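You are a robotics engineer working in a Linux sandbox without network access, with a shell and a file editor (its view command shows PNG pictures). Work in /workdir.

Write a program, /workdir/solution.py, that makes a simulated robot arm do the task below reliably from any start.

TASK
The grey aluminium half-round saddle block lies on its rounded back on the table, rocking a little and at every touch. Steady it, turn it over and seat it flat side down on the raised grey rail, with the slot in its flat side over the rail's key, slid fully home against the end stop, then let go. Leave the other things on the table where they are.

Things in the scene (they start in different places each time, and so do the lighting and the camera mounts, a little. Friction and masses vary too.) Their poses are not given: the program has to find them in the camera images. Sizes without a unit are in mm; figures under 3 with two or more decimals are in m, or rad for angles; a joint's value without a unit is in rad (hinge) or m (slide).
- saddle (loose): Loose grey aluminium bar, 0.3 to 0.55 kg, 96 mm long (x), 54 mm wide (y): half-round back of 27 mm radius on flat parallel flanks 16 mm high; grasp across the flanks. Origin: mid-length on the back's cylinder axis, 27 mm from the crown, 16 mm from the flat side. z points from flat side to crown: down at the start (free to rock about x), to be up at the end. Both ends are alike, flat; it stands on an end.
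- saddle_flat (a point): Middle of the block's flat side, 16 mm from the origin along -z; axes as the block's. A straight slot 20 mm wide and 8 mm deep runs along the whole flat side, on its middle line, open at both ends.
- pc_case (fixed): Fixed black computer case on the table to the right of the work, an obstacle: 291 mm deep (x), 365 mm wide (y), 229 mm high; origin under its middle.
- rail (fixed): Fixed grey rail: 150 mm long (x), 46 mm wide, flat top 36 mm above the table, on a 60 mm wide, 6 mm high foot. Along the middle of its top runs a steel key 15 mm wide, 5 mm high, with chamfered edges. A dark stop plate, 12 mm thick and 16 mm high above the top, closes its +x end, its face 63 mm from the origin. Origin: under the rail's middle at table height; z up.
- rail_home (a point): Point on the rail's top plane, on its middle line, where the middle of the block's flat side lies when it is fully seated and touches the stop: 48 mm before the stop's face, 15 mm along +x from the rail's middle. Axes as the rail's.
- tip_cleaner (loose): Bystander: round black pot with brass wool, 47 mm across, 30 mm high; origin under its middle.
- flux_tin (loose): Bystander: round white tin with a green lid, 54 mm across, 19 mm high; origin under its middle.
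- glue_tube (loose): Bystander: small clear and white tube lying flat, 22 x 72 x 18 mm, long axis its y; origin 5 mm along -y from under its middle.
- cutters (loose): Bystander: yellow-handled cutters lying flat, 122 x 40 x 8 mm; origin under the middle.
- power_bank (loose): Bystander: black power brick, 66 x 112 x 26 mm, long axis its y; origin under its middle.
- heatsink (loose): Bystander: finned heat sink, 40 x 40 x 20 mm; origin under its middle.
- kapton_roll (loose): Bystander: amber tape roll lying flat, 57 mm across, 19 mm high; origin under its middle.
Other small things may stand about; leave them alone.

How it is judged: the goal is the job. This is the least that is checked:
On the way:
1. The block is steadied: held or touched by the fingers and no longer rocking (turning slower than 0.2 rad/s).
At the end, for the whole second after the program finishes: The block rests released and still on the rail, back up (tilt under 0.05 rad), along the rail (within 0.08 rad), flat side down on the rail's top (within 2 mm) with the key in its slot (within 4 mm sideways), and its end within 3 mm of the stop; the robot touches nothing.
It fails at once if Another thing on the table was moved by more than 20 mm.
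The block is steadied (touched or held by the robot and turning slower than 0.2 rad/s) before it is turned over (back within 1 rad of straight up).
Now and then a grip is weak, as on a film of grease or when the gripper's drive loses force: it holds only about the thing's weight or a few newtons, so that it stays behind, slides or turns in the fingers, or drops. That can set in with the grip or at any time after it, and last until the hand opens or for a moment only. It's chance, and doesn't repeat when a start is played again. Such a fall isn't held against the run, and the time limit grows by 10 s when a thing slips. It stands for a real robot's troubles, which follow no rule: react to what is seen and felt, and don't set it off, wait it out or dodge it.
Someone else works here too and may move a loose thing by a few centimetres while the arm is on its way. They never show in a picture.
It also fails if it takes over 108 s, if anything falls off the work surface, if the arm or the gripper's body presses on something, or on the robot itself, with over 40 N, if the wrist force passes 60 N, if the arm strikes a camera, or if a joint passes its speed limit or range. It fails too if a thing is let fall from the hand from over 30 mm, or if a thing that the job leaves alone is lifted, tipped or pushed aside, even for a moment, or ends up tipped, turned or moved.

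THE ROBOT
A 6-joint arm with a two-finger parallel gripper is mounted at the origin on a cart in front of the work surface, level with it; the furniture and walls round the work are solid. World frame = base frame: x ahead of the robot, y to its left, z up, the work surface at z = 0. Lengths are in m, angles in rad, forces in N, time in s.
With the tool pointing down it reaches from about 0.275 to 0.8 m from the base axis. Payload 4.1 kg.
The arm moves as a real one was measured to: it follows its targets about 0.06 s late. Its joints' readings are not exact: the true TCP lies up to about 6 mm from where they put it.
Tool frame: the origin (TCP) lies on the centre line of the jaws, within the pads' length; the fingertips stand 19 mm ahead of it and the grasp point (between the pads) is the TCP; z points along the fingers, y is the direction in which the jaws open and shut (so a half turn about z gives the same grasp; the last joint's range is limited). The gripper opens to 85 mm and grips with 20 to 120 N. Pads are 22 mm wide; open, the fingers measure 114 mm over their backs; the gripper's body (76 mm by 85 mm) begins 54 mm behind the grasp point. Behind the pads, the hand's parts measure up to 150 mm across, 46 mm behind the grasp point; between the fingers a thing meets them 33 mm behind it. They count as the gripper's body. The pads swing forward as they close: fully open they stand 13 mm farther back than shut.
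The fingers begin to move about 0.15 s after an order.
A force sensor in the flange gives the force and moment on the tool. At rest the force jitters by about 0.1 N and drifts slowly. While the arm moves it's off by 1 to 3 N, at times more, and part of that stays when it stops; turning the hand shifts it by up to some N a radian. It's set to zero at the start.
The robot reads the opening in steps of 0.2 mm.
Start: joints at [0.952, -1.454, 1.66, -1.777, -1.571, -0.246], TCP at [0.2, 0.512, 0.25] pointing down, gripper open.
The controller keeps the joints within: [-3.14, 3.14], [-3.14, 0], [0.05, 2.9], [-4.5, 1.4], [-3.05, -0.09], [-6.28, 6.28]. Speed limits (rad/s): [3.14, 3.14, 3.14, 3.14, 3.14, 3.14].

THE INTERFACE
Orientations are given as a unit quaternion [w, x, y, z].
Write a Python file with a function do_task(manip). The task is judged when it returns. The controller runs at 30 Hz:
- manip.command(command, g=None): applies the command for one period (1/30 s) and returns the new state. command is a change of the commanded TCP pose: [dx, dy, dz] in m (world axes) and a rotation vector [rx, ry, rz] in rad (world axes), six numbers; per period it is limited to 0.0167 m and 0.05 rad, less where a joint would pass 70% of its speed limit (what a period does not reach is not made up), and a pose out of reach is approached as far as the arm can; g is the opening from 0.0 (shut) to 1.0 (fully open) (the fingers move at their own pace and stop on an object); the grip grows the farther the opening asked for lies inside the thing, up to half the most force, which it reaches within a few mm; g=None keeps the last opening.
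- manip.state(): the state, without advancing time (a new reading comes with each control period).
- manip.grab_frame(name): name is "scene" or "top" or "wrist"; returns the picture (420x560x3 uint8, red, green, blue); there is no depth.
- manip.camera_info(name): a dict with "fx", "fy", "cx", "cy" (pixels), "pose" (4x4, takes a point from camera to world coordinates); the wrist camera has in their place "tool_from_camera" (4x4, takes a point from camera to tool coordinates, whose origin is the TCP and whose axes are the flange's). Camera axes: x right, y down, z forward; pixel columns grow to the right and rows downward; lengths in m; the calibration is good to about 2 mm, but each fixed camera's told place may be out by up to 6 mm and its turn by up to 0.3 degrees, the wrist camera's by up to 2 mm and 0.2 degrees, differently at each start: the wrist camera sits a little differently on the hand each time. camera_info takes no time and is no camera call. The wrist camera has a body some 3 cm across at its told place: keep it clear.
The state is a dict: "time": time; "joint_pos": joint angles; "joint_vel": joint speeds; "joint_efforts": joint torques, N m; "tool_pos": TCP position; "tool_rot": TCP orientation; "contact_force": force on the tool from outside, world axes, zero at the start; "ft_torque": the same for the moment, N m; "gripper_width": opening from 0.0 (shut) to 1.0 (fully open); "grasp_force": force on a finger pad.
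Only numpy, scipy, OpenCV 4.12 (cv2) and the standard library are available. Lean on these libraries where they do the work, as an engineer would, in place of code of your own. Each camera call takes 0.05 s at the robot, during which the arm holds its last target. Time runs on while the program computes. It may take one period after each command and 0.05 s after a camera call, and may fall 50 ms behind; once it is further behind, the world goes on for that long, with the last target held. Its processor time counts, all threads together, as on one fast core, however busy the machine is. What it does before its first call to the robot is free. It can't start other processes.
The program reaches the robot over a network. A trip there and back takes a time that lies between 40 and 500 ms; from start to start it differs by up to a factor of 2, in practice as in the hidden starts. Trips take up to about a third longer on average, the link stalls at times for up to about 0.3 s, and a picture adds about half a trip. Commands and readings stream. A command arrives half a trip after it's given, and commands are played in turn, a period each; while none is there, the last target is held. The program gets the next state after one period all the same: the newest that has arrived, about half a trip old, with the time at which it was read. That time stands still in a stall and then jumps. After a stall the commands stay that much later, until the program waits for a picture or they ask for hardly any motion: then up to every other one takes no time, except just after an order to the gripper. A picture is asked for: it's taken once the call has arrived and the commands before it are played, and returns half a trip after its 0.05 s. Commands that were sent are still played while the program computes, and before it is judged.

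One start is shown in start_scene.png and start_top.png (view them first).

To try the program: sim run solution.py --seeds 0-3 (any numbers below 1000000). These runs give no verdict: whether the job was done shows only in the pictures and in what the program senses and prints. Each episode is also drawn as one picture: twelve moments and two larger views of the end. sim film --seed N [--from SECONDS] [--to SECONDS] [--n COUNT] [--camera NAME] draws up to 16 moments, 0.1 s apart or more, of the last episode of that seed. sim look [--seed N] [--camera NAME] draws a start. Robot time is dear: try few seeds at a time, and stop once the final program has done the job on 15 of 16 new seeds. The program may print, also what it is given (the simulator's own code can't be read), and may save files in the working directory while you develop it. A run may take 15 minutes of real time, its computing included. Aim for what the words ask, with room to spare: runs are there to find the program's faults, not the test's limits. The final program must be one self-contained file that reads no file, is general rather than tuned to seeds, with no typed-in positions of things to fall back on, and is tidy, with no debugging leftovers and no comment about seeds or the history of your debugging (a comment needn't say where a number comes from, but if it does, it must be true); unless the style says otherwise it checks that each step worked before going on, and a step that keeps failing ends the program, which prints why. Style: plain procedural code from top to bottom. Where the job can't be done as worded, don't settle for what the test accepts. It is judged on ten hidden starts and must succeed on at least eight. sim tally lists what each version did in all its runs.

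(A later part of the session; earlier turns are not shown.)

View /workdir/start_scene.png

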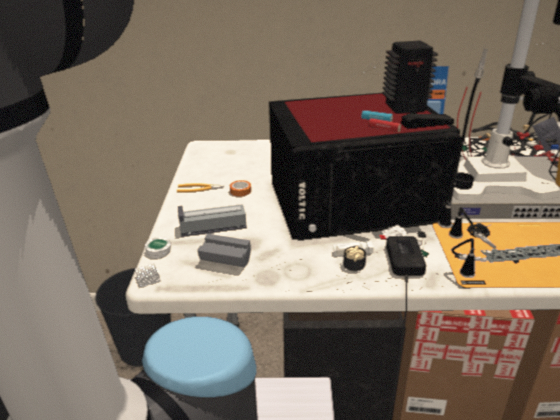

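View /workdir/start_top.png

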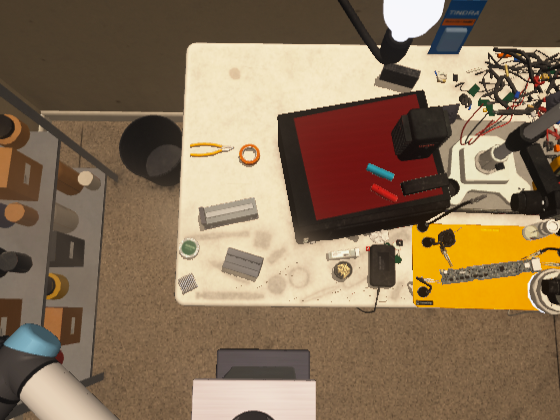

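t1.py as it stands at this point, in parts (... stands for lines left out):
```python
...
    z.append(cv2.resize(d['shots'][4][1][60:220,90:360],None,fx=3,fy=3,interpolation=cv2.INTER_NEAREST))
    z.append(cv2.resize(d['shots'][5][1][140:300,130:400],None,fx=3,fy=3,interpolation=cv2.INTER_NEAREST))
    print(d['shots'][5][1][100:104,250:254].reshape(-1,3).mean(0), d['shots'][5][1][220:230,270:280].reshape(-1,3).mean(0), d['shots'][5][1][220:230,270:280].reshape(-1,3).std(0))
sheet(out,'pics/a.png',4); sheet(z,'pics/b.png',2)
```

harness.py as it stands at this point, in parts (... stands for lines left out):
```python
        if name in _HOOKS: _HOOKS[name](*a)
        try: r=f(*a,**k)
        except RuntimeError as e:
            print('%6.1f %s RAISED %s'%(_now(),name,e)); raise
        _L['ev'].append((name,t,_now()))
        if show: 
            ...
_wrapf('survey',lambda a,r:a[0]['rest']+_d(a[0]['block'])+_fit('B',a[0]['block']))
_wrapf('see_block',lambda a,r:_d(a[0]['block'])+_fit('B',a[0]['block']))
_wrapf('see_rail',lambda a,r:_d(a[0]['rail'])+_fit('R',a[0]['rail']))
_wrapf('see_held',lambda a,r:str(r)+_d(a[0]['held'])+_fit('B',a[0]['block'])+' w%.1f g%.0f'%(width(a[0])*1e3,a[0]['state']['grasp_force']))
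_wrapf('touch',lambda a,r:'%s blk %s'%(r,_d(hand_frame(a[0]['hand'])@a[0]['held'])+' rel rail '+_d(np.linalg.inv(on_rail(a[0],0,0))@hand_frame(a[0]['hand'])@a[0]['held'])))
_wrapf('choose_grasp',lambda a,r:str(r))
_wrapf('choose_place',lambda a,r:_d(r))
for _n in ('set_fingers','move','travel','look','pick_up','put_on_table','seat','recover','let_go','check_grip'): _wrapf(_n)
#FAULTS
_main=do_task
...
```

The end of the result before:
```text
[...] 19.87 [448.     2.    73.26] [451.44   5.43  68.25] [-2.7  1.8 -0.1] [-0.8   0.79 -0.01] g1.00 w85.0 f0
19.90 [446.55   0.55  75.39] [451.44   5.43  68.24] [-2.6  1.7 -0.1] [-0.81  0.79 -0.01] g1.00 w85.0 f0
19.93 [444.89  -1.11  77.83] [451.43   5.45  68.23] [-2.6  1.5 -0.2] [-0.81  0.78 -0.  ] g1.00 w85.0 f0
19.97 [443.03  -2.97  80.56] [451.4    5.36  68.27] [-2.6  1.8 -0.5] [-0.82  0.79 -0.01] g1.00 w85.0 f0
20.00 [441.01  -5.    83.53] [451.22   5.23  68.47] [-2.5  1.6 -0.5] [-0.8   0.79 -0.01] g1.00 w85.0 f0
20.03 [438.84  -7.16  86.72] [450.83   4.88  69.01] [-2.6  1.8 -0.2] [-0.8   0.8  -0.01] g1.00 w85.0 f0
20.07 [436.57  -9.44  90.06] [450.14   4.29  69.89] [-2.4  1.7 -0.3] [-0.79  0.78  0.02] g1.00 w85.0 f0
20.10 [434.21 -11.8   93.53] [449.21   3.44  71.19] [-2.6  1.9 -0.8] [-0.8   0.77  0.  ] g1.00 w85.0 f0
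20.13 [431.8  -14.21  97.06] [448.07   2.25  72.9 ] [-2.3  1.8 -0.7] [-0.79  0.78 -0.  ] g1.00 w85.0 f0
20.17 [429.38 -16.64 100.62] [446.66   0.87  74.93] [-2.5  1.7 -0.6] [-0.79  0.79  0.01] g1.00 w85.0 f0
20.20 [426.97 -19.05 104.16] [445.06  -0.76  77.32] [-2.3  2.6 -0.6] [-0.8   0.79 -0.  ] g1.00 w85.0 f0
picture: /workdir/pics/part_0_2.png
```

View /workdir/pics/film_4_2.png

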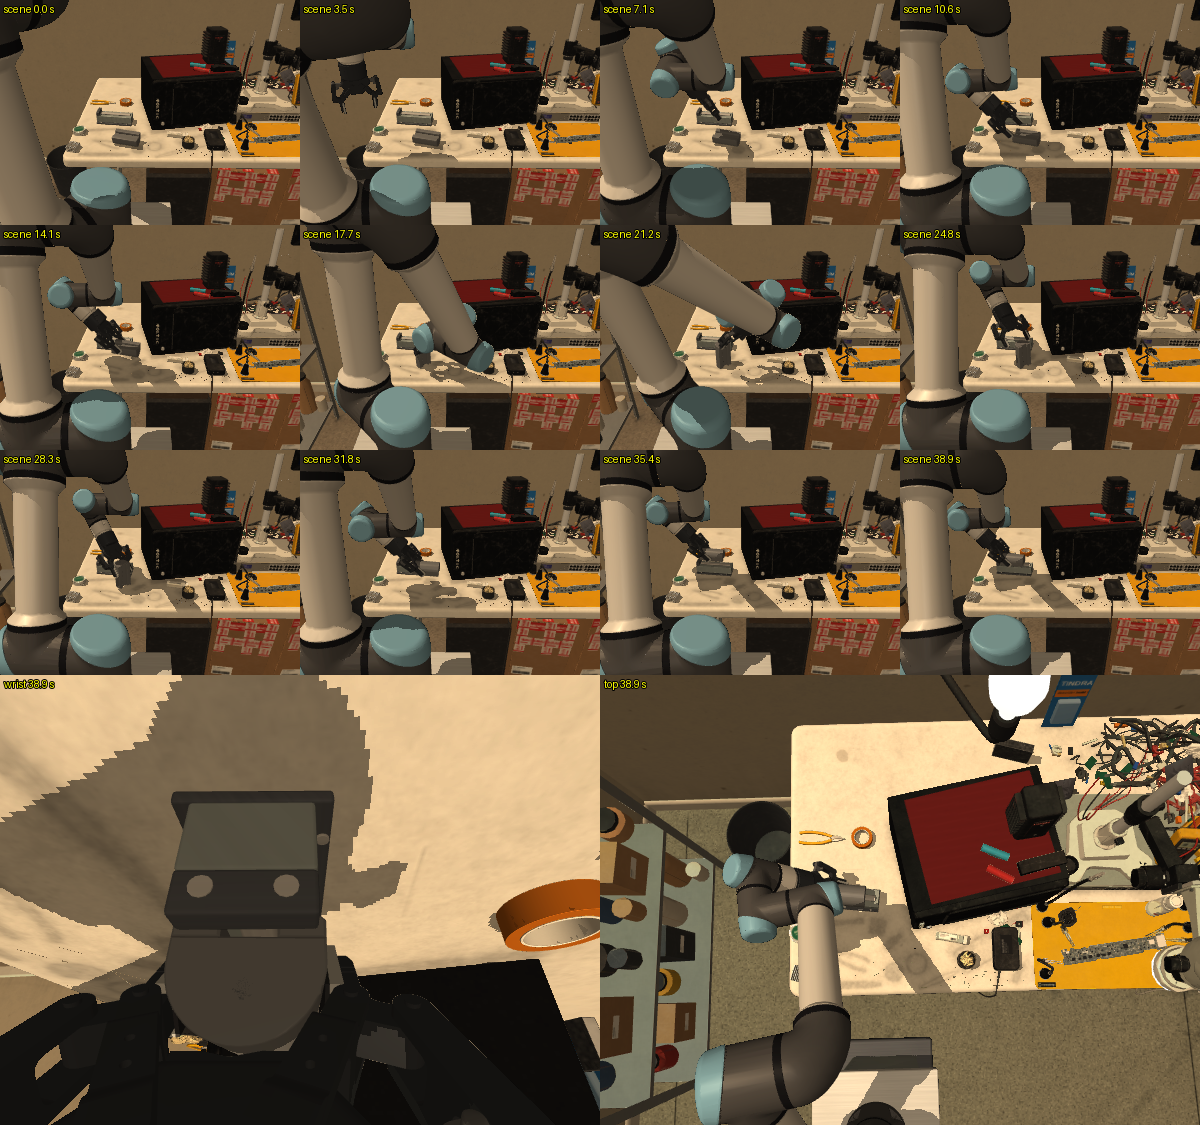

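```bash
cd /workdir; python3 - <<'E'
s=open('solution.py').read()
def rep(a,b,new):
    global s
    i=s.index(a); j=s.index(b,i) if b else len(s)
    s=s[:i]+new+s[j:]
rep("def rail_model","def case_model",'''def rail_model():
    """Foot, body, key and stop plate."""
    parts = [(-0.075, 0.075, 0.030, 0.0, 0.006), (-0.075, 0.075, 0.023, 0.006, RAIL_TOP),
             (-0.066, STOP_FACE, 0.0075, RAIL_TOP, 0.0405), (STOP_FACE, 0.075, 0.023, RAIL_TOP, 0.052)]
    edges, solids = [], []
    for x0, x1, half, z0, z1 in parts:
        outline = [(-half, z0), (-half, z1), (half, z1), (half, z0)]
        edges.append(prism_edges(x0, x1, outline, outline if z0 == 0 else outline[1:3]))
        solids.append(box(x0, x1, -half, half, z0, z1))
    return {"edges": np.vstack(edges), "solids": solids, "round": False, "key": edges[2]}


''')
rep("def gripper_solids","BLOCK, RAIL, CASE",'''def gripper_solids(opening):
    """Palm, links and fingers in tool coordinates: what the gripper hides from its camera."""
    half = opening / 2 - 0.001
    tip = 0.021 - 0.013 * (opening / FULL_OPENING) ** 3
    link = prism(-0.021, 0.021, [(0.005, -0.08), (0.1, -0.08), (0.1, tip - 0.042), (half + 0.004, tip - 0.042)])
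    finger = box(-0.013, 0.013, half, half + 0.016, -0.045, tip)
    mirror = np.array([1, -1, 1, 1])
    return [box(-0.04, 0.02, -0.08, 0.08, -0.1, -0.067), link, link * mirror, finger, finger * mirror]


''')
open('solution.py','w').write(s)
E
cat > t4.py <<'E'
from show import *
d=pickle.load(open(sorted(glob.glob('d/r_*'))[0],'rb')); out=[]
for k in (2,5):
    v=mkview(d,k); im=d['shots'][k][1].copy(); px=grid(np.arange(560.),np.arange(420.))
    P=apply(v['pose'],np.c_[(px-v['centre'])/v['focal'],np.ones(len(px))]*.3)
    h=hidden(P,v['pose'][:3,3],*v['screens'][0]).reshape(560,420).T.astype(np.uint8)
    im=(255*(im/255.)**.6).astype(np.uint8)
    cv2.drawContours(im,cv2.findContours(h,1,1)[0],-1,(255,0,0),1); out.append(cv2.resize(im,(840,630)))
from t2 import draw
import t2; t2.visible_edges=lambda v,m,p:(apply(p,visible_edges(v,m,p)[0]),0); t2.project=project
for k,mm in ((9,'B'),(11,'B'),(10,'R'),(11,'R')):
    v=mkview(d,k); p=[f[2] for f in d['fits'] if f[0]==k and f[1]==mm][0]; M=BLOCK if mm=='B' else RAIL
    if mm=='R': v['screens'].append((BLOCK['solids'],[f[2] for f in d['fits'] if f[0]==k and f[1]=='B'][0]))
    q,s=refine(v,M,p,IN_HAND if mm=='B' else ON_TABLE); print(k,mm,s,t2.desc(np.linalg.inv(p)@q))
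    im=(255*(d['shots'][k][1]/255.)**.7).astype(np.uint8)
    big=cv2.resize(im,None,fx=3,fy=3,interpolation=cv2.INTER_CUBIC)
    for u in project(v,apply(q,visible_edges(v,M,q)[0])): cv2.circle(big,tuple(int(a) for a in np.round((u+.5)*3-.5)),1,(255,0,0),-1)
    y=170 if mm=='B' else 25
    out.append(big[y*3:y*3+630,300:1140])
sheet(out,'pics/a.png',2)
E
python3 t4.py
```

View /workdir/pics/a.png

```text
9 B 0.7779229415051966 (array([ 0. ,  0. , -0.7]), array([-0., -1., -0.]))
11 B 0.7215582658326793 (array([ 0.2,  0. , -0.3]), array([-0. , -0.6, -0. ]))
10 R 0.7215817593448518 (array([ 0.1, -0. ,  0.3]), array([-0. , -0. ,  0.1]))
11 R 0.7274944327705478 (array([-0. , -0. ,  0.2]), array([ 0. , -0.1,  0.1]))
```

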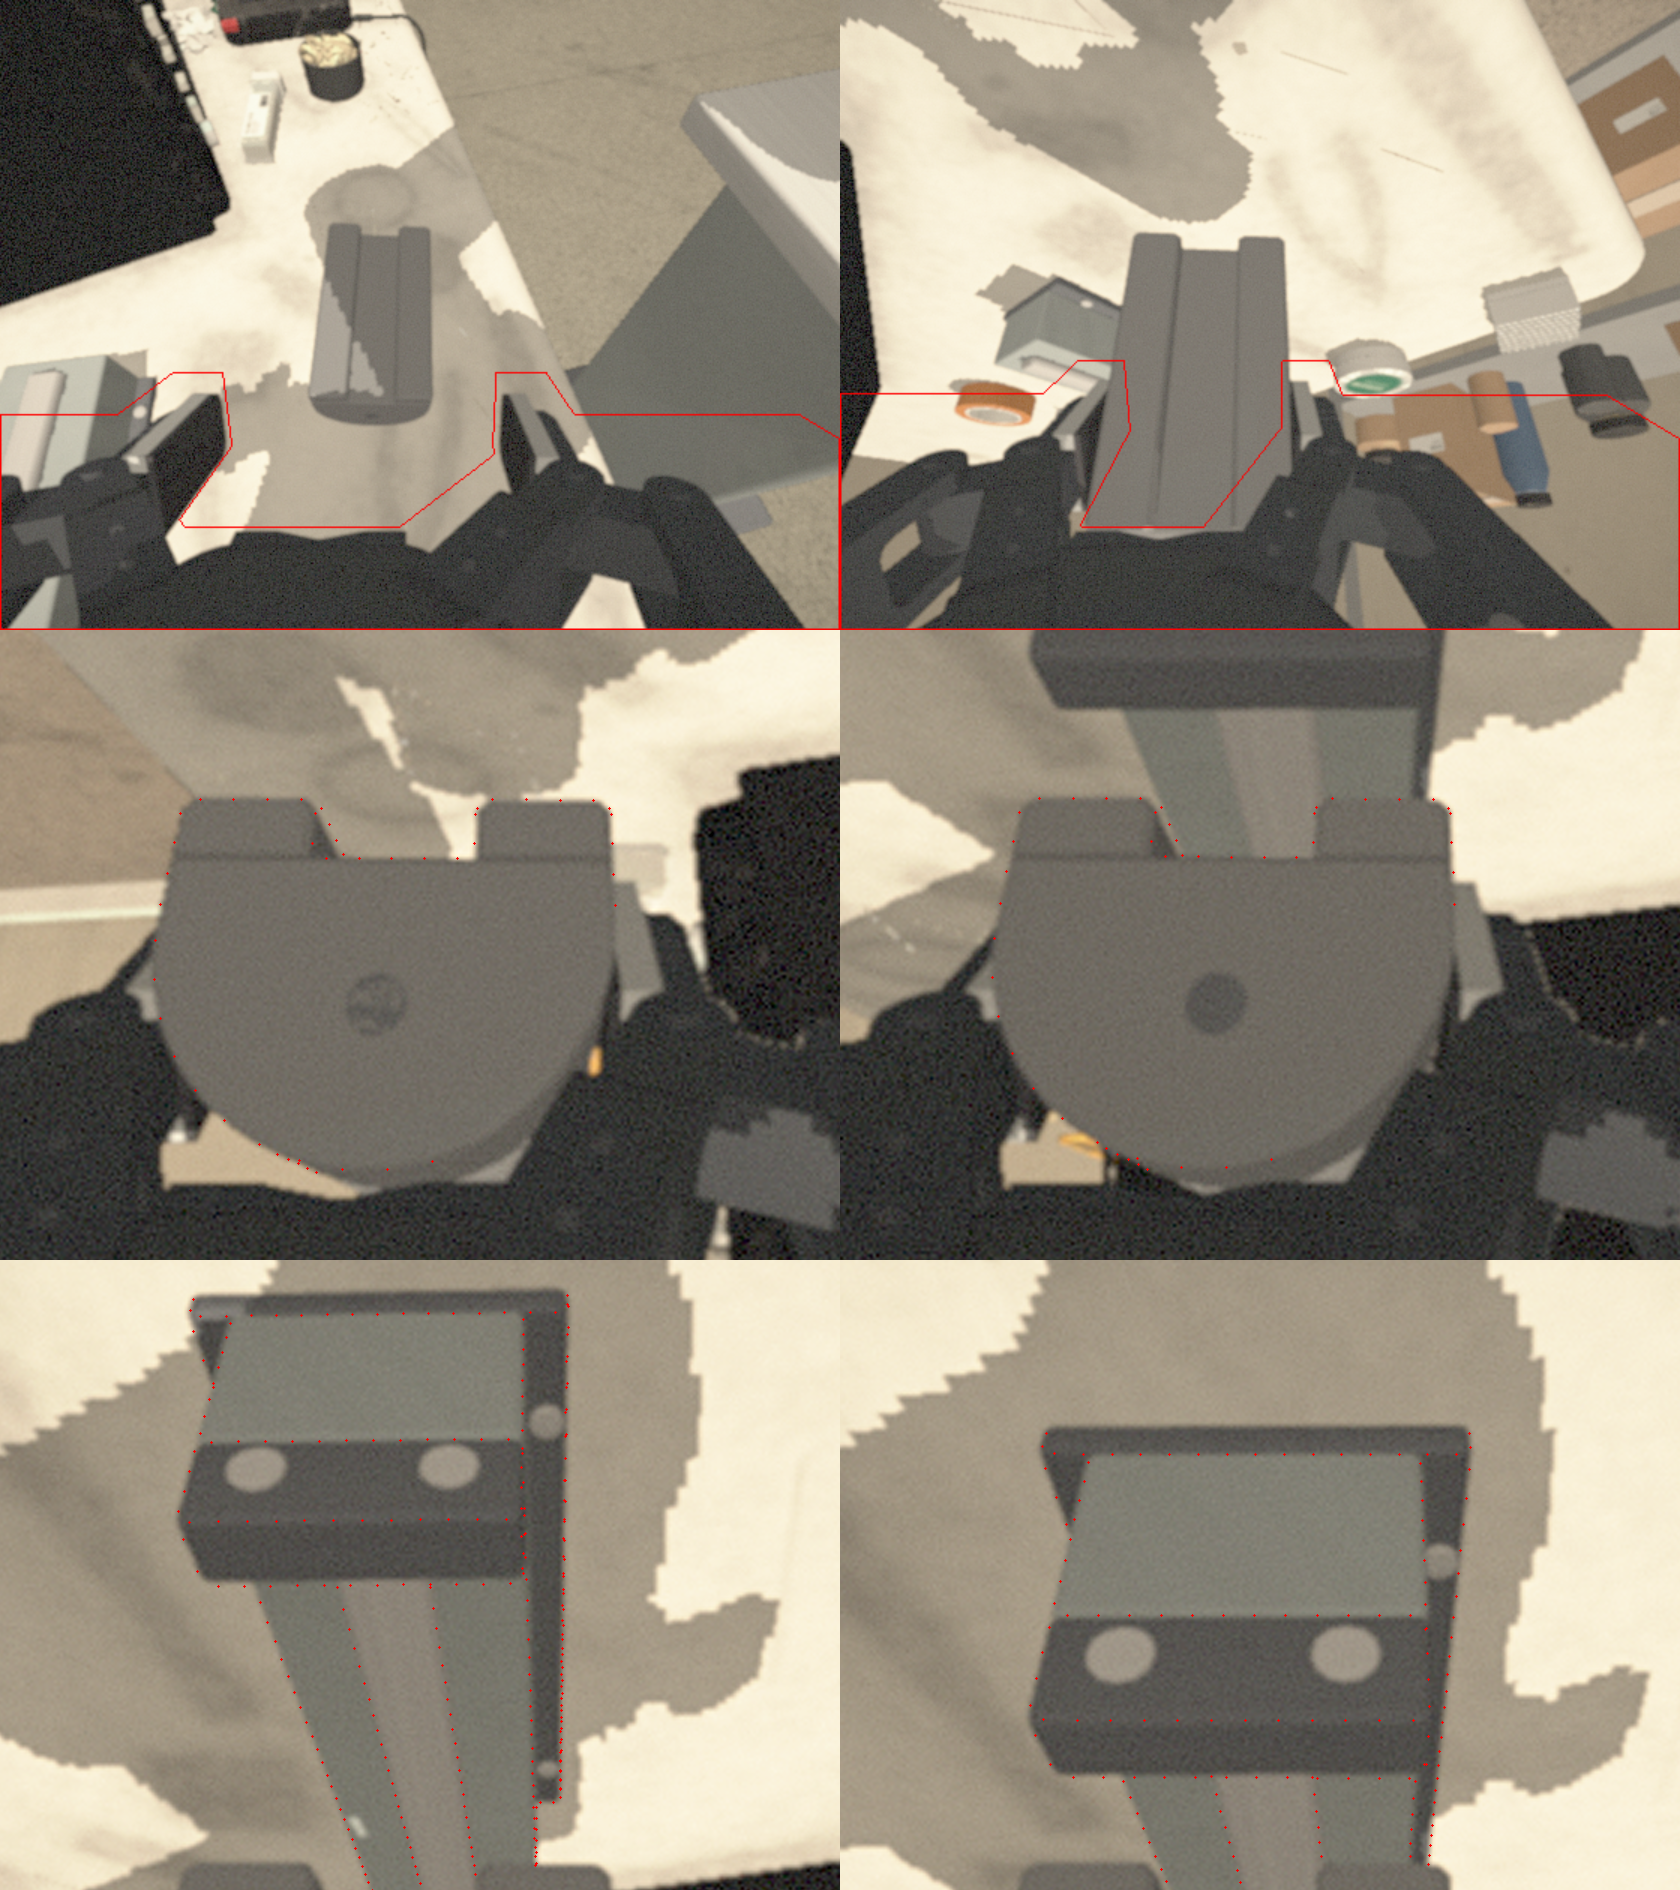

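```bash
cd /workdir; python3 - <<'E'
s=open('solution.py').read()
def rep(a,b,new):
    global s
    i=s.index(a); j=s.index(b,i) if b else len(s)
    s=s[:i]+new+s[j:]
def sub(a,b):
    global s
    assert s.count(a)==1,(a,s.count(a)); s=s.replace(a,b)
sub("prism(-0.021, 0.021, [(0.005, -0.08)","prism(-0.018, 0.018, [(0.008, -0.08)")
sub("(half + 0.004, tip - 0.042)","(half + 0.006, tip - 0.043)")
sub("(0.1, tip - 0.042)","(0.1, tip - 0.043)")
sub("IN_HAND = (0.005, 0.002, 0.005, 0.005, 0.1, 0.005)","IN_HAND = (0.005, 0.002, 0.005, 0.005, 0.03, 0.005)")
sub("picture, and their weights, of which the lengthwise and the other edges get half each.","picture, and their shares of the fit, weighted so that the long edges don't drown the ends.")
rep("    weights = length[keep] /","\n\ndef edge_offsets",'''    length, step = length[keep], step[keep]
    shares = length / np.sqrt(np.where(lengthwise, length @ lengthwise, length @ ~lengthwise))
    return edges[keep, :3], np.c_[-step[:, 1], step[:, 0]] / length[:, None], shares / max(shares.sum(), 1e-9)
''')
sub('''def refine(view''','''def support(offset, contrast):
    return np.sqrt(contrast) * np.exp(-(offset / 2) ** 2)


def refine(view''')
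sub("shares @ (np.sqrt(contrast) * np.exp(-(offset / 2) ** 2))","shares @ support(offset, contrast)")
rep("def find_block","def map_table",'''def shows_through(rig, view, block):
    """How plainly the rail's key is seen where a block at this pose would hide it."""
    local, normals, _ = visible_edges(view, {**RAIL, "edges": RAIL["key"]}, rig["rail"])
    points = apply(rig["rail"], local)
    behind = hidden(points, view["pose"][:3, 3], BLOCK["solids"], block)
    if behind.sum() < 10:
        return 0.0
    return support(*edge_offsets(view, project(view, points[behind]), normals[behind], 3)).mean()


def find_block(rig, view, points, rests):
    """Looks for the block in each of the rests, over the given points of the table or the rail.
    Returns its pose, the fit and the rest."""
    fits = []
    to_rail = rail_distance(rig, points)
    for rest in rests:
        pitch, height = RESTS[rest]
        yaws = np.arange(0, 2 * PI if rest == "end" else PI, PI / 24)
        places = [(points[to_rail > 0.008], height, SLACKS[rest])]
        if len(rests) > 1:
            places.append((points[to_rail == 0], height + RAIL_TOP + 0.002, ASKEW))
        for where, z, slack in places:
            poses = [frame([0, 0, z], yaw, pitch) for yaw in yaws]
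            block, fit = search(view, BLOCK, poses, on_metal(view, where, z), 0.005, slack)
            # Flat side down it shows little but its outline, which is easier to match by chance.
            fits.append((block, fit - 0.1 * (rest == "flat") - 0.5 * shows_through(rig, view, block), rest))
    return max(fits, key=lambda fit: fit[1])


''')
sub('''    rig["state"] = rig["manip"].command(change, rig["opening"] / FULL_OPENING)
    rig["hand"] = np.array(hand)
''','''    rig["state"] = rig["manip"].command(change, rig["opening"] / FULL_OPENING)
    rig["hand"] = np.array(hand)
    if has_block(rig):
        rig["block"] = tool_pose(rig["state"]) @ rig["held"]
''')
sub('''error[:3].max() < 0.001 and error[3:].max() < 0.005''','''error[:3].max() < 0.0015 and error[3:].max() < 0.01''')
sub('''    raise RuntimeError("the arm does not reach its target")''','''    rig["hand"] = read_hand(rig["state"], rig["hand"][3])
    raise RuntimeError("the arm does not reach its target")''')
rep("def touch(","def set_fingers",'''def touch(rig, direction, distance, limit=7.0):
    """Creeps along the direction until the force against it grows by limit; tells whether it did.
    The target never leads the last reading by more than LEAD, however slow the link is."""
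    settle(rig)
    start, first = rig["hand"], rig["state"]
    direction = np.r_[direction, 0, 0]
    sent, waited = 0.0, 0
    while waited < 60:
        reached = (rig["state"]["tool_pos"] - first["tool_pos"]) @ direction[:3]
        if (first["contact_force"] - rig["state"]["contact_force"]) @ direction[:3] > limit:
            step(rig, start + reached * direction)
            return True
        if reached > distance - 0.001:
            return False
        ahead = max(sent, min(sent + 0.01 * PERIOD, reached + LEAD, distance))
        waited = 0 if ahead > sent + 1e-5 else waited + 1
        sent = ahead
        step(rig, start + sent * direction)
    raise RuntimeError("the arm does not follow its target")


''')
sub("MARGIN = 0.012 ","LEAD = 0.0016        # pressing this far into something stiff takes about 20 N\nMARGIN = 0.012 ")
rep("def see_rail","def see_block",'''def see_rail(rig, view):
    """Finds the rail again near its last place. Tells whether it did."""
    poses = [rig["rail"] @ frame([0, 0, z], yaw) for yaw in (-0.03, 0, 0.03) for z in (-0.003, 0, 0.003)]
    rail, fit = search(view, RAIL, poses, disc(0.018, 0.002), 0.002, ON_TABLE)
    if fit > GOOD_FIT:
        rig["rail"] = frame(rail[:3, 3], yaw_of(rail))
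    return fit > GOOD_FIT


''')
rep("def see_held","# ---------------------------------------------------------------- the steps",'''def see_held(rig, view):
    """Finds the block in the hand. Returns how far its corners have shifted there; inf if not seen."""
    if not has_block(rig):
        return np.inf
    tool, old = tool_pose(rig["state"]), rig["held"]
    block, fit = refine(view, BLOCK, tool @ old, IN_HAND)
    if fit < 0.7:
        poses = [tool @ frame([0, 0, 0], 0, pitch) @ old for pitch in np.arange(-1.6, 1.61, 0.08)]
        shifts = disc(0.03, 0.003)[:, [0, 2, 1]] @ tool[:3, :3].T
        other, other_fit = search(view, BLOCK, poses, shifts, 0.003, IN_HAND)
        if other_fit > fit + 0.1:
            block, fit = other, other_fit
    if fit < GOOD_FIT:
        return np.inf
    rig["block"], rig["held"] = block, np.linalg.inv(tool) @ block
    view["screens"].append((BLOCK["solids"], block))
    return np.linalg.norm(apply(rig["held"], CORNERS) - apply(old, CORNERS), axis=1).max()


def check_grip(rig):
    """Makes sure that the block sits in the hand as it did, and returns the view."""
    view = look(rig)
    if see_held(rig, view) > 0.006:
        raise RuntimeError("the block slipped in the fingers")
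    return view


''')
sub("BLOCK, RAIL, CASE = block_model(), rail_model(), case_model()","BLOCK, RAIL, CASE = block_model(), rail_model(), case_model()\nCORNERS = grid([-HALF_LENGTH, HALF_LENGTH], [0.0], [-FLANK, RADIUS])")
rep("def survey","def pick_up",'''def survey(rig, rests):
    """Looks down on the block's last place, if need be from higher up, and finds how it rests."""
    near = rig["block"][:3, 3] * [1, 1, 0]
    yaw = rig["hand"][3]
    for height, radius in ((0.16, 0.1), (0.27, 0.22)):
        hands = [np.r_[near[0], near[1] + aside, height, yaw, 0] for aside in (0, 0.03, -0.03, 0.06, -0.06)]
        travel(rig, hands[np.minimum(clearance(rig, hands), 2 * MARGIN).argmax()])
        view = look(rig)
        see_rail(rig, view)
        points = near + disc(radius, 0.005)
        points = points[(rig["room"](points[:, :2]) > 0.01) | (rail_distance(rig, points) < 0.04)]
        block, fit, rest = find_block(rig, view, points, rests)
        if fit > GOOD_FIT + 0.05:
            rig["block"], rig["rest"] = block, rest
            return
        yaw -= 1.2 * np.sign(yaw)
    raise RuntimeError("the block is not in sight")


''')
sub('''    move(rig, hand, 0.05)
    set_fingers(rig, GRIP_OPENING)
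''','''    move(rig, hand, 0.05)
    rig["held"] = np.linalg.inv(hand_frame(hand)) @ frame(rig["block"][:3, 3], hand[3], pitch_of(rig["block"]))
    set_fingers(rig, GRIP_OPENING)
''')
sub('''    rig["held"] = np.linalg.inv(hand_frame(hand)) @ frame(rig["block"][:3, 3], hand[3], pitch_of(rig["block"]))
    move(rig, at_height''','''    move(rig, at_height''')
rep("def put_on_table","def is_seated",'''def put_on_table(rig, rest):
    """Turns the held block to the rest and sets it down on the bare table."""
    place = choose_place(rig, rest, rig["held"])
    move(rig, at_height(rig["hand"], max(TURN_HEIGHT, rig["hand"][2])))
    travel(rig, at_height(hand_for(place, rig["held"], rig["hand"][3]), TURN_HEIGHT))
    check_grip(rig)
    move(rig, hand_for(frame([0, 0, 0.008]) @ place, rig["held"], rig["hand"][3]), 0.05)
    if not touch(rig, DOWN, 0.017):
        raise RuntimeError("the block did not meet the table")
    rig["rest"] = rest
    let_go(rig)


def seat(rig):
    """Turns the held block flat side down, lowers it over the key and slides it to the stop."""
    def hand_over_rail(lift):
        return hand_for(on_rail(rig, 0.006, lift), rig["held"], rig["hand"][3])

    hover = hand_over_rail(0.06)
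    if abs(hover[4] - rig["hand"][4]) > 0.5:
        move(rig, at_height(rig["hand"], max(TURN_HEIGHT, rig["hand"][2])))
        travel(rig, np.r_[rig["hand"][:3], hover[3:]])
        check_grip(rig)
    move(rig, at_height(rig["hand"], hover[2]))
    travel(rig, hover)
    for lift in (0.026, 0.007):
        if not see_rail(rig, check_grip(rig)):
            raise RuntimeError("the rail is not where it was seen")
        move(rig, hand_over_rail(lift), 0.05)
    if not touch(rig, DOWN, 0.012):
        raise RuntimeError("the block did not meet the rail")
    if rig["hand"][2] > hand_over_rail(0.004)[2]:
        raise RuntimeError("the block stands on the key")
    move(rig, at_height(rig["hand"], rig["hand"][2] + 0.001))
    if not touch(rig, rig["rail"][:3, 0], 0.013):
        raise RuntimeError("the block did not meet the stop")
    move(rig, rig["hand"] - np.r_[0.0002 * rig["rail"][:3, 0] + [0, 0, 0.0007], 0, 0])
    wait(rig, 0.15)
    rig["rest"] = "flat"
    let_go(rig)


''')
sub("PERIOD = 1 / 30","PERIOD = 1 / 30\nDOWN = (0.0, 0.0, -1.0)")
rep("def is_seated",None,'''def is_seated(rig):
    """Measures the block against the rail in one picture, if it lies there flat side down."""
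    home = on_rail(rig, 0, 0)
    if rig["rest"] != "flat" or np.linalg.norm(rig["block"][:3, 3] - home[:3, 3]) > 0.015:
        return False
    yaw = rig["hand"][3] + wrap(yaw_of(home) - rig["hand"][3])
    travel(rig, np.r_[apply(home, [0.005, 0, 0.075]), yaw, 0.15])
    view = look(rig)
    see_block(rig, view)
    view["screens"].append((BLOCK["solids"], rig["block"]))
    if not see_rail(rig, view):
        raise RuntimeError("the rail is not where it was seen")
    error = np.linalg.inv(on_rail(rig, 0, 0)) @ rig["block"]
    gap, side, height = error[:3, 3] * [-1, 1, 1]
    tilt, turn = np.arccos(min(error[2, 2], 1)), abs(np.arcsin(error[1, 0]))
    print(f"Block on rail: gap {gap * 1e3:.1f} mm, sideways {side * 1e3:.1f} mm, "
          f"height {height * 1e3:.1f} mm, tilt {tilt:.3f} rad, turn {turn:.3f} rad.")
    return gap < 0.002 and abs(side) < 0.0035 and abs(height) < 0.003 and tilt < 0.05 and turn < 0.06


def height_over_ground(rig):
    """How far the held block's lowest corner is above the table, or the rail if that is beneath."""
    corners = apply(rig["block"], CORNERS)
    over_rail = rail_distance(rig, corners * [1, 1, 0]).min() < RADIUS
    return corners[:, 2].min() - RAIL_TOP * over_rail


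def put_back(rig):
    """Lowers a block that has slipped in the fingers until it is supported."""
    seen = see_held(rig, look(rig)) < np.inf
    if not has_block(rig):
        return
    pitch = pitch_of(rig["block"])
    lying = min(abs(wrap(pitch - RESTS[rest][0])) for rest in RESTS) < 0.45
    if not (height_over_ground(rig) < 0.03 and lying):
        # Carry it to the bare table, turned to the rest that needs the least tilt of the hand.
        tilts = {rest: abs(wrap(rig["hand"][4] + RESTS[rest][0] - pitch)) for rest in ("end", "back")}
        rest = "end" if tilts["end"] < 1.0 else min(tilts, key=tilts.get)
        hand = hand_for(choose_place(rig, rest, rig["held"]), rig["held"], rig["hand"][3])
        height = TURN_HEIGHT + 0.04 * (rail_distance(rig, rig["hand"][:3]) < 0.09)
        move(rig, at_height(rig["hand"], max(height, rig["hand"][2])))
        travel(rig, np.r_[hand[:2], height, hand[3], np.clip(hand[4], -1, 1)])
        seen = see_held(rig, look(rig)) < np.inf
        if not has_block(rig):
            return
    if seen:
        move(rig, at_height(rig["hand"], rig["hand"][2] - max(height_over_ground(rig) - 0.012, 0)), 0.06)
    floor = RAIL_TOP + 0.01 if rail_distance(rig, rig["hand"][:3] * [1, 1, 0]) == 0 else 0.03
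    touch(rig, DOWN, min(rig["hand"][2] - floor, 0.04 if seen else 0.1), limit=10)


def recover(rig):
    """After a failed step: puts the block down if it is still in the hand, lets go, and looks for it."""
    if has_block(rig):
        put_back(rig)
    if rig["opening"] < FULL_OPENING:
        let_go(rig)
    move(rig, at_height(rig["hand"], max(rig["hand"][2], 0.13)))
    survey(rig, list(RESTS))


def do_task(manip):
    state = manip.state()
    camera = dict(manip.camera_info("wrist"))
    camera["tool_from_camera"] = np.array(camera["tool_from_camera"])
    rig = {"manip": manip, "state": state, "hand": read_hand(state, 0.0), "opening": FULL_OPENING,
           "camera": camera}
    failures, failed = 0, False
    while failures < MAX_FAILURES and rig["state"]["time"] < LAST_START:
        try:
            if "room" not in rig:
                map_table(rig)
                survey(rig, ["back"])
            elif failed:
                recover(rig)
            failed = False
            if is_seated(rig):
                print("The block is seated.")
                return
            goal = pick_up(rig)
            if goal == "rail":
                seat(rig)
            else:
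                put_on_table(rig, goal)
        except RuntimeError as reason:
            failures, failed = failures + 1, True
            print(f"At {rig['state']['time']:.0f} s: {reason}.")
    print("Giving up:", "too many steps have failed." if failures == MAX_FAILURES else "the time has run out.")
''')
sub("MAX_FAILURES = 5","MAX_FAILURES = 6\nLAST_START = 112.0   # no further pass is begun after this time")
open('solution.py','w').write(s)
h=open('harness.py').read()
h=h.replace("str(r)+_d(a[0]['held'])","'%.1f '%(r*1e3)+_d(a[0]['held'])").replace("_fit('B',a[0]['block'])+' w","_fit('B',a[0]['block'])+' w")
h=h.replace("print('%6.1f %s RAISED %s'%(_now(),name,e)); raise","raise")
h=h.replace("'recover',","'recover','put_back','is_seated',")
open('harness.py','w').write(h)
E
./mk.sh; sim run dev.py --seeds 0-1; python3 show.py
```

View /workdir/pics/a.png

```text
seed 0: stopped at 118.01 s: out of time (118.01 s, 5.78 s of it while the program computed)
  peaks (forces smoothed over 0.04 s; joint_speed as a share of its limit): {'wrist_N': 29.05, 'joint_speed': 0.47}
  printed:
       0.2 map_table(0.2s) rail [621.2 75.7 0.3 | y69.9 p-0.0 r0.0] blk [461.9 -15.3 27.1 | y70.7 p180.0 r0.1] case [680.2 -260.8 -0.1 | y10.7 p-0.0 r0.0]
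       5.1 see_rail(0.0s) [616.1 84.9 -1.4 | y71.1 p0.0 r0.0] fit 0.76
       5.1 survey(4.8s) back[461.3 -17.2 27.5 | y71.7 p-180.0 r0.9] fit 0.79
       5.1 choose_grasp(0.0s) (0.018, -0.01, -0.79, 'end')
       9.7 see_block(0.0s) [461.9 -13.1 25.3 | y-107.9 p179.9 r2.5] fit 0.60
      10.8 see_block(0.0s) [462.3 -13.0 25.3 | y-107.8 p179.7 r3.6] fit 0.55
      14.0 see_held(0.0s) 1.0 [5.5 0.9 19.6 | y-180.0 p45.5 r0.0] fit 0.51 w52.9 g65
      14.0 choose_place(0.0s) [467.8 24.2 48.0 | y45.0 p-90.0 r0.0]
      18.9 see_held(0.0s) inf [5.5 0.9 19.6 | y-180.0 p45.5 r0.0] fit 0.49 w52.9 g65
    At 19 s: the block slipped in the fingers.
      19.4 see_held(0.0s) inf [5.5 0.9 19.6 | y-180.0 p45.5 r0.0] fit 0.48 w52.9 g65
      19.4 choose_place(0.0s) [474.1 51.8 48.0 | y45.0 p-90.0 r0.0]
      20.5 see_held(0.0s) inf [5.5 0.9 19.6 | y-180.0 p45.5 r0.0] fit 0.48 w52.9 g65
      25.5 touch(4.9s) True blk [474.1 51.8 52.2 | y45.0 p-90.0 r-0.0] rel rail [-92.3 123.6 1.6 | y-26.1 p-90.0 r-0.0]
      28.6 see_rail(0.0s) [616.0 84.4 -2.9 | y71.3 p0.0 r0.0] fit 0.80
      28.6 survey(1.6s) end[473.1 51.8 46.3 | y42.8 p-89.9 r-0.0] fit 0.78
      28.6 choose_grasp(0.0s) (0.017, -0.004, -0.79, 'rail')
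      30.6 see_block(0.0s) [474.7 52.9 46.1 | y42.3 p-89.9 r-0.1] fit 0.95
      31.8 see_block(0.0s) [474.8 52.3 46.4 | y42.4 p-89.9 r-0.2] fit 0.94
      34.9 see_held(0.0s) 1.2 [-15.3 0.8 9.2 | y-180.0 p135.8 r0.0] fit 0.84 w52.6 g68
      37.8 see_held(0.0s) 0.6 [-15.1 0.8 9.3 | y-179.9 p135.5 r0.0] fit 0.75 w52.6 g67
      39.4 see_held(0.0s) 0.4 [-15.0 0.8 9.5 | y-179.9 p135.3 r0.0] fit 0.73 w52.6 g67
      39.4 see_rail(0.0s) [616.2 82.3 1.5 | y70.9 p0.0 r0.0] fit 0.67
      40.8 see_held(0.0s) 0.2 [-14.8 0.8 9.3 | y-179.9 p135.3 r0.0] fit 0.70 w52.6 g67
      40.8 see_rail(0.0s) [616.6 82.0 1.6 | y70.9 p0.0 r0.0] fit 0.66
      42.6 touch(1.1s) True blk [619.5 90.5 56.6 | y70.9 p-0.0 r-0.1] rel rail [-6.0 -0.0 3.0 | y-0.0 p-0.0 r-0.1]
      44.2 touch(1.4s) True blk [622.1 97.8 57.6 | y70.9 p-0.0 r-0.1] rel rail [1.7 -0.0 4.0 | y-0.0 p-0.0 r-0.1]
      47.1 see_block(0.0s) [621.5 98.1 56.2 | y71.4 p0.0 r-5.8] fit 0.75
      47.1 see_rail(0.0s) [616.7 83.2 1.9 | y71.3 p0.0 r0.0] fit 0.87
    Block on rail: gap -0.6 mm, sideways 0.2 mm, height 2.3 mm, tilt 0.100 rad, turn 0.002 rad.
      47.1 choose_grasp(0.0s) (0.008, 0.006, 0.45, 'rail')
      48.2 see_block(0.0s) [621.1 98.2 55.9 | y70.6 p-0.5 r-5.8] fit 0.66
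      49.3 see_block(0.0s) [621.5 98.4 55.8 | y70.6 p-0.7 r-4.3] fit 0.68
    At 55 s: the arm does not reach its target.
      55.4 see_held(0.0s) 18.3 [0.9 0.6 26.2 | y-179.9 p154.4 r-0.0] fit 0.54 w47.9 g35
      56.0 touch(0.4s) True blk [621.8 95.9 53.9 | y70.5 p-0.5 r0.0] rel rail [-1.3 -0.8 0.0 | y-0.7 p-0.5 r0.0]
    At 61 s: the arm does not reach its target.
      61.8 see_rail(0.0s) [616.9 83.0 2.1 | y71.0 p0.0 r0.0] fit 0.52
      61.8 survey(0.6s) flat[622.7 96.7 55.6 | y70.9 p-0.2 r-0.3] fit 0.84
      63.1 see_block(0.0s) [622.4 96.4 54.2 | y70.7 p0.3 r-3.1] fit 0.84
      63.1 see_rail(0.0s) [616.9 82.3 1.6 | y71.0 p0.0 r0.0] fit 0.82
    Block on rail: gap -0.1 mm, sideways -0.6 mm, height 0.6 mm, tilt 0.055 rad, turn 0.006 rad.
      63.1 choose_grasp(0.0s) (0.008, 0.006, 0.45, 'rail')
      64.2 see_block(0.0s) [622.3 96.4 55.0 | y70.6 p-0.2 r-3.1] fit 0.68
      65.3 see_block(0.0s) [622.7 96.8 54.8 | y70.7 p0.1 r-0.9] fit 0.64
      68.4 see_held(0.0s) 1.2 [-5.3 0.8 9.4 | y-180.0 p154.3 r-0.0] fit 0.65 w51.9 g64
      69.6 see_held(0.0s) 0.2 [-5.2 0.8 9.5 | y-180.0 p154.3 r-0.0] fit 0.71 w51.9 g64
      69.6 see_rail(0.0s) [616.0 82.3 -0.1 | y70.7 p0.0 r0.0] fit 0.65
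      71.2 see_held(0.0s) 0.2 [-5.1 0.8 9.4 | y-180.0 p154.2 r-0.0] fit 0.69 w51.9 g64
      71.2 see_rail(0.0s) [616.6 82.0 0.1 | y71.0 p0.0 r0.0] fit 0.65
      73.0 touch(1.0s) True blk [619.6 90.5 55.4 | y71.0 p-0.0 r-0.0] rel rail [-6.0 -0.0 3.3 | y-0.0 p-0.0 r-0.0]
      74.5 touch(1.4s) True blk [621.8 97.1 56.4 | y71.0 p-0.0 r-0.0] rel rail [1.0 -0.0 4.3 | y-0.0 p-0.0 r-0.0]
      77.2 see_block(0.0s) [621.6 97.7 54.6 | y71.3 p0.0 r-5.5] fit 0.81
      77.2 see_rail(0.0s) [616.8 83.1 1.5 | y71.2 p0.0 r0.0] fit 0.88
    Block on rail: gap -0.4 mm, sideways 0.2 mm, height 1.0 mm, tilt 0.096 rad, turn 0.003 rad.
      77.2 choose_grasp(0.0s) (0.008, 0.006, 0.45, 'rail')
      78.2 see_block(0.0s) [621.5 97.3 55.3 | y71.0 p-0.3 r-4.0] fit 0.67
      79.3 see_block(0.0s) [621.5 96.6 54.9 | y71.2 p-0.7 r-3.8] fit 0.67
      82.5 see_held(0.0s) 1.2 [-4.4 0.8 9.3 | y-180.0 p154.8 r-0.0] fit 0.63 w51.9 g64
      83.7 see_held(0.0s) 0.2 [-4.4 0.8 9.5 | y-180.0 p154.9 r-0.0] fit 0.68 w51.9 g64
      83.7 see_rail(0.0s) [616.7 83.5 1.2 | y70.9 p0.0 r0.0] fit 0.64
      85.4 see_held(0.0s) 0.3 [-4.4 0.8 9.2 | y-179.9 p154.8 r-0.0] fit 0.66 w51.9 g64
      85.4 see_rail(0.0s) [616.7 81.9 -0.5 | y71.1 p0.0 r0.0] fit 0.65
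      87.3 touch(1.0s) True blk [619.6 90.4 55.3 | y71.1 p-0.0 r-0.0] rel rail [-6.0 0.0 3.8 | y-0.0 p-0.0 r-0.0]
      88.8 touch(1.4s) True blk [621.9 97.2 56.3 | y71.1 p-0.0 r-0.0] rel rail [1.2 0.0 4.8 | y-0.0 p-0.0 r-0.0]
      91.5 see_block(0.0s) [621.2 97.3 54.0 | y71.3 p0.4 r-6.3] fit 0.82
      91.5 see_rail(0.0s) [616.8 82.6 -4.0 | y71.2 p0.0 r0.0] fit 0.82
    Block on rail: gap -0.4 mm, sideways 0.5 mm, height 6.0 mm, tilt 0.109 rad, turn 0.001 rad.
      91.5 choose_grasp(0.0s) (0.008, 0.006, 0.45, 'rail')
      92.6 see_block(0.0s) [621.1 96.9 55.0 | y70.8 p-0.2 r-4.6] fit 0.65
      93.7 see_block(0.0s) [621.6 97.3 54.9 | y71.0 p-0.1 r-3.9] fit 0.68
      96.8 see_held(0.0s) 1.2 [-5.2 0.8 9.5 | y-180.0 p154.4 r-0.0] fit 0.64 w51.9 g64
      98.0 see_held(0.0s) 0.2 [-5.2 0.8 9.6 | y-180.0 p154.3 r-0.0] fit 0.71 w51.9 g64
      98.0 see_rail(0.0s) [616.3 82.2 -0.2 | y71.0 p0.0 r0.0] fit 0.66
      99.4 see_held(0.0s) 0.2 [-5.1 0.8 9.5 | y-180.0 p154.3 r-0.0] fit 0.69 w51.9 g64
      99.4 see_rail(0.0s) [616.6 82.0 -0.0 | y71.0 p0.0 r0.0] fit 0.65
     101.2 touch(1.0s) True blk [619.6 90.5 55.3 | y71.0 p-0.0 r-0.0] rel rail [-6.0 -0.0 3.3 | y-0.0 p-0.0 r-0.0]
     102.7 touch(1.4s) True blk [621.8 97.1 56.3 | y71.0 p-0.0 r-0.0] rel rail [1.0 0.0 4.3 | y-0.0 p-0.0 r-0.0]
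     105.4 see_block(0.0s) [621.5 97.7 54.5 | y71.4 p0.0 r-5.8] fit 0.81
     105.4 see_rail(0.0s) [616.6 82.9 1.3 | y71.2 p0.0 r0.0] fit 0.87
    Block on rail: gap -0.6 mm, sideways 0.2 mm, height 1.2 mm, tilt 0.101 rad, turn 0.003 rad.
     105.4 choose_grasp(0.0s) (0.008, 0.006, 0.45, 'rail')
     106.4 see_block(0.0s) [621.3 97.2 55.3 | y71.0 p-0.5 r-4.3] fit 0.67
     107.5 see_block(0.0s) [621.7 97.6 55.0 | y71.2 p0.0 r-3.8] fit 0.68
     110.7 see_held(0.0s) 1.4 [-5.4 0.8 9.7 | y-180.0 p154.2 r-0.0] fit 0.66 w51.9 g64
     111.8 see_held(0.0s) 0.2 [-5.4 0.8 9.9 | y-180.0 p154.2 r-0.0] fit 0.71 w51.9 g64
     111.8 see_rail(0.0s) [616.2 82.5 0.5 | y70.8 p0.0 r0.0] fit 0.66
     113.4 see_held(0.0s) 0.3 [-5.3 0.8 9.7 | y-180.0 p154.1 r-0.0] fit 0.68 w51.9 g64
     113.4 see_rail(0.0s) [616.6 82.0 0.2 | y70.9 p0.0 r0.0] fit 0.64
     115.2 touch(1.0s) True blk [619.6 90.5 55.4 | y70.9 p-0.0 r-0.0] rel rail [-6.0 -0.0 3.1 | y-0.0 p-0.0 r-0.0]
     116.9 touch(1.6s) True blk [621.9 97.2 56.4 | y70.9 p-0.0 r-0.0] rel rail [1.1 -0.0 4.1 | y-0.0 p-0.0 r-0.0]
seed 1: ran (120.22 s, 5.27 s of it while the program computed)
  peaks (forces smoothed over 0.04 s; joint_speed as a share of its limit): {'wrist_N': 17.11, 'joint_speed': 0.48}
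  printed:
       0.2 map_table(0.2s) rail [601.5 113.7 -0.5 | y110.3 p-0.0 r0.0] blk [428.7 27.7 27.2 | y72.5 p-180.0 r1.3] case [672.3 -253.4 -0.6 | y10.9 p-0.1 r0.1]
       4.8 see_rail(0.0s) [603.1 112.2 -2.6 | y111.6 p0.0 r0.0] fit 0.72
       4.8 survey(4.5s) back[439.0 19.9 27.4 | y71.8 p179.9 r-3.7] fit 0.74
       4.8 choose_grasp(0.0s) (0.018, -0.01, -0.79, 'end')
       9.4 see_block(0.0s) [443.0 21.6 25.5 | y-108.4 p179.9 r3.5] fit 0.74
      10.6 see_block(0.0s) [443.7 21.6 25.5 | y-108.5 p179.7 r2.7] fit 0.75
      13.8 see_held(0.0s) 2.9 [3.8 -1.0 21.5 | y180.0 p45.6 r0.0] fit 0.65 w52.7 g71
      13.8 choose_place(0.0s) [469.4 38.8 48.0 | y-135.0 p-90.0 r0.0]
      16.9 see_held(0.0s) 0.8 [4.1 -1.2 21.9 | y-180.0 p46.1 r0.0] fit 0.56 w52.7 g71
      19.3 touch(1.5s) True blk [469.4 38.8 50.1 | y-135.0 p-90.0 r-0.0] rel rail [-34.0 151.3 0.7 | y113.4 p-90.0 r-0.0]
      20.8 choose_grasp(0.0s) (0.017, -0.004, -0.79, 'rail')
      23.2 see_block(0.0s) [467.1 37.7 47.4 | y-134.7 p-90.0 r-0.2] fit 0.94
      24.4 see_block(0.0s) [467.4 37.9 47.3 | y-135.3 p-90.1 r-0.4] fit 0.85
      27.6 see_held(0.0s) 14.3 [-25.1 -1.0 19.0 | y-180.0 p135.3 r0.0] fit 0.83 w53.5 g7
    At 28 s: the block slipped in the fingers.
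      28.1 see_held(0.0s) 0.2 [-25.3 -1.1 19.1 | y-180.0 p135.5 r0.0] fit 0.82 w53.5 g7
      35.0 touch(6.8s) False blk [468.3 37.3 7.9 | y-135.3 p-89.9 r0.0] rel rail [-35.0 152.9 -41.5 | y113.1 p-89.9 r0.0]
      38.4 see_rail(0.0s) [610.3 114.8 -4.5 | y111.7 p0.0 r0.0] fit 0.92
      38.4 survey(1.5s) end[468.8 37.9 46.2 | y-135.1 p-90.0 r-0.1] fit 0.70
      38.4 choose_grasp(0.0s) (0.017, -0.004, -0.79, 'rail')
      40.2 see_block(0.0s) [467.4 36.0 46.8 | y-135.2 p-90.0 r-0.2] fit 0.95
      41.4 see_block(0.0s) [467.9 36.6 47.3 | y-135.3 p-90.1 r-0.4] fit 0.85
      44.5 see_held(0.0s) 1.3 [-15.0 -1.2 8.9 | y179.9 p135.3 r0.0] fit 0.74 w52.7 g63
      48.5 see_held(0.0s) 0.4 [-14.9 -1.2 8.7 | y179.9 p135.3 r-0.0] fit 0.72 w52.7 g63
      50.2 see_held(0.0s) 0.3 [-15.0 -1.2 8.5 | y179.9 p135.5 r-0.0] fit 0.74 w52.7 g63
      50.2 see_rail(0.0s) [604.2 107.6 0.5 | y111.4 p0.0 r0.0] fit 0.62
      51.7 see_held(0.0s) 0.2 [-15.1 -1.2 8.7 | y179.9 p135.5 r0.0] fit 0.68 w52.7 g63
      51.7 see_rail(0.0s) [604.6 107.8 0.8 | y111.4 p0.0 r0.0] fit 0.62
      53.6 touch(1.2s) True blk [601.4 116.2 55.3 | y111.4 p-0.0 r0.1] rel rail [-6.0 0.0 2.5 | y0.0 p-0.0 r0.1]
      55.0 touch(1.3s) True blk [598.7 123.0 56.3 | y111.4 p-0.0 r0.1] rel rail [1.4 0.0 3.5 | y0.0 p-0.0 r0.1]
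      58.0 see_block(0.0s) [592.0 140.1 55.4 | y111.4 p6.8 r0.7] fit 0.73
      58.0 see_rail(0.0s) [603.3 109.5 1.5 | y111.8 p0.0 r0.0] fit 0.80
    Block on rail: gap -17.6 mm, sideways -0.8 mm, height 1.9 mm, tilt 0.119 rad, turn 0.005 rad.
      58.0 choose_grasp(0.0s) (0.008, 0.006, 0.45, 'rail')
      59.2 see_block(0.0s) [599.2 120.5 56.1 | y111.3 p3.2 r0.5] fit 0.70
      60.1 see_block(0.0s) [597.7 123.8 54.5 | y111.3 p-0.2 r-4.0] fit 0.84
      61.2 see_block(0.0s) [598.0 123.3 54.2 | y111.4 p-0.0 r-4.1] fit 0.86
      64.4 see_held(0.0s) 2.1 [-5.8 -1.2 10.1 | y180.0 p154.1 r0.0] fit 0.62 w51.9 g64
      65.6 see_held(0.0s) 1.0 [-5.9 -1.3 9.8 | y-180.0 p154.8 r0.0] fit 0.69 w51.9 g64
      65.6 see_rail(0.0s) [603.4 109.7 0.4 | y111.5 p0.0 r0.0] fit 0.53
      67.3 see_held(0.0s) 0.5 [-5.9 -1.3 10.1 | y180.0 p154.6 r0.0] fit 0.64 w51.9 g64
      67.3 see_rail(0.0s) [604.7 107.9 -1.0 | y111.8 p0.0 r0.0] fit 0.52
      69.2 touch(1.0s) True blk [601.4 116.3 54.5 | y111.8 p0.0 r-0.0] rel rail [-6.0 0.0 3.5 | y0.0 p0.0 r-0.0]
      70.5 touch(1.2s) True blk [598.8 122.7 55.5 | y111.8 p0.0 r-0.0] rel rail [0.9 0.0 4.5 | y0.0 p0.0 r-0.0]
      73.2 see_block(0.0s) [592.0 140.0 54.4 | y111.5 p6.9 r0.6] fit 0.73
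      73.2 see_rail(0.0s) [595.3 106.4 2.0 | y111.7 p0.0 r0.0] fit 0.50
    Block on rail: gap -17.5 mm, sideways -9.3 mm, height 0.4 mm, tilt 0.120 rad, turn 0.002 rad.
      73.2 choose_grasp(0.0s) (0.008, 0.006, 0.45, 'rail')
      74.4 see_block(0.0s) [599.7 119.3 54.9 | y111.3 p3.0 r1.2] fit 0.72
      75.3 see_block(0.0s) [598.1 123.7 54.3 | y111.4 p-0.1 r-3.0] fit 0.85
      76.4 see_block(0.0s) [598.5 122.8 53.8 | y111.5 p0.2 r-3.6] fit 0.86
      79.7 see_held(0.0s) 1.7 [-5.5 -1.2 9.5 | y180.0 p154.1 r0.0] fit 0.63 w51.9 g64
      80.9 see_held(0.0s) 1.1 [-5.6 -1.2 8.9 | y-180.0 p154.6 r0.0] fit 0.63 w51.9 g64
      80.9 see_rail(0.0s) [603.2 110.0 1.7 | y111.1 p0.0 r0.0] fit 0.55
      82.6 see_held(0.0s) 0.6 [-5.6 -1.3 9.4 | y180.0 p154.5 r0.0] fit 0.65 w51.9 g64
      82.6 see_rail(0.0s) [604.6 108.2 -0.8 | y111.8 p0.0 r0.0] fit 0.51
      84.5 touch(1.1s) True blk [601.3 116.5 54.6 | y111.8 p0.0 r-0.0] rel rail [-6.0 -0.0 3.4 | y0.0 p0.0 r-0.0]
      85.8 touch(1.1s) True blk [598.8 122.7 55.6 | y111.8 p0.0 r-0.0] rel rail [0.7 -0.0 4.4 | y0.0 p0.0 r-0.0]
      88.5 see_block(0.0s) [591.8 139.9 54.7 | y112.6 p6.6 r-2.2] fit 0.70
      88.5 see_rail(0.0s) [595.2 106.3 1.9 | y111.6 p0.0 r0.0] fit 0.52
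    Block on rail: gap -17.5 mm, sideways -9.2 mm, height 0.7 mm, tilt 0.121 rad, turn 0.013 rad.
      88.5 choose_grasp(0.0s) (0.008, 0.006, 0.45, 'rail')
      89.7 see_block(0.0s) [599.7 119.2 55.1 | y111.3 p3.3 r-0.4] fit 0.73
      90.6 see_block(0.0s) [598.1 123.3 54.0 | y111.4 p0.0 r-3.5] fit 0.84
      91.8 see_block(0.0s) [598.5 122.7 53.7 | y111.5 p0.2 r-3.8] fit 0.86
      95.0 see_held(0.0s) 1.6 [-5.5 -1.2 9.4 | y180.0 p154.1 r0.0] fit 0.63 w51.9 g64
      96.3 see_held(0.0s) 1.0 [-5.5 -1.2 8.8 | y-180.0 p154.5 r0.0] fit 0.62 w51.9 g64
      96.3 see_rail(0.0s) [603.4 109.4 0.5 | y111.4 p0.0 r0.0] fit 0.56
      98.0 see_held(0.0s) 0.6 [-5.5 -1.3 9.3 | y-180.0 p154.4 r0.0] fit 0.65 w51.9 g64
      98.0 see_rail(0.0s) [604.7 107.9 -1.1 | y111.8 p0.0 r0.0] fit 0.52
      99.9 touch(1.1s) True blk [601.4 116.3 54.5 | y111.8 p0.0 r-0.0] rel rail [-6.0 0.0 3.6 | y0.0 p0.0 r-0.0]
     101.2 touch(1.2s) True blk [598.8 122.8 55.5 | y111.8 p0.0 r-0.0] rel rail [1.0 0.0 4.6 | y0.0 p0.0 r-0.0]
     103.9 see_block(0.0s) [592.0 140.0 54.4 | y111.5 p6.9 r0.5] fit 0.74
     103.9 see_rail(0.0s) [603.4 109.6 1.8 | y111.8 p0.0 r0.0] fit 0.78
    Block on rail: gap -17.5 mm, sideways -0.7 mm, height 0.6 mm, tilt 0.121 rad, turn 0.004 rad.
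     103.9 choose_grasp(0.0s) (0.008, 0.006, 0.45, 'rail')
     105.1 see_block(0.0s) [599.7 119.4 55.0 | y111.3 p2.9 r1.1] fit 0.72
     106.0 see_block(0.0s) [598.1 123.7 54.3 | y111.3 p-0.1 r-3.0] fit 0.85
     107.1 see_block(0.0s) [598.4 122.9 53.8 | y111.5 p0.2 r-3.7] fit 0.86
     110.4 see_held(0.0s) 1.7 [-5.6 -1.2 9.5 | y180.0 p154.1 r0.0] fit 0.63 w51.9 g64
     111.6 see_held(0.0s) 0.9 [-5.7 -1.3 9.2 | y-180.0 p154.7 r0.0] fit 0.69 w51.9 g64
     111.6 see_rail(0.0s) [603.7 109.1 0.4 | y111.5 p0.0 r0.0] fit 0.53
     113.3 see_held(0.0s) 0.5 [-5.7 -1.3 9.5 | y180.0 p154.5 r0.0] fit 0.65 w51.9 g64
     113.3 see_rail(0.0s) [605.7 108.7 -0.3 | y112.9 p0.0 r0.0] fit 0.51
     115.3 touch(1.3s) True blk [602.2 117.0 54.7 | y112.9 p0.0 r-0.0] rel rail [-6.0 0.0 3.0 | y0.0 p0.0 r-0.0]
     117.0 touch(1.5s) True blk [600.0 122.4 55.7 | y112.9 p0.0 r-0.0] rel rail [-0.1 0.0 4.0 | y0.0 p0.0 r-0.0]
    Giving up: the time has run out.
    /workdir/d/r_92159471.pkl
seed 0 drawn, picture: /workdir/pics/film_6_0.png
seed 1 drawn, picture: /workdir/pics/film_6_1.png
2 run
```

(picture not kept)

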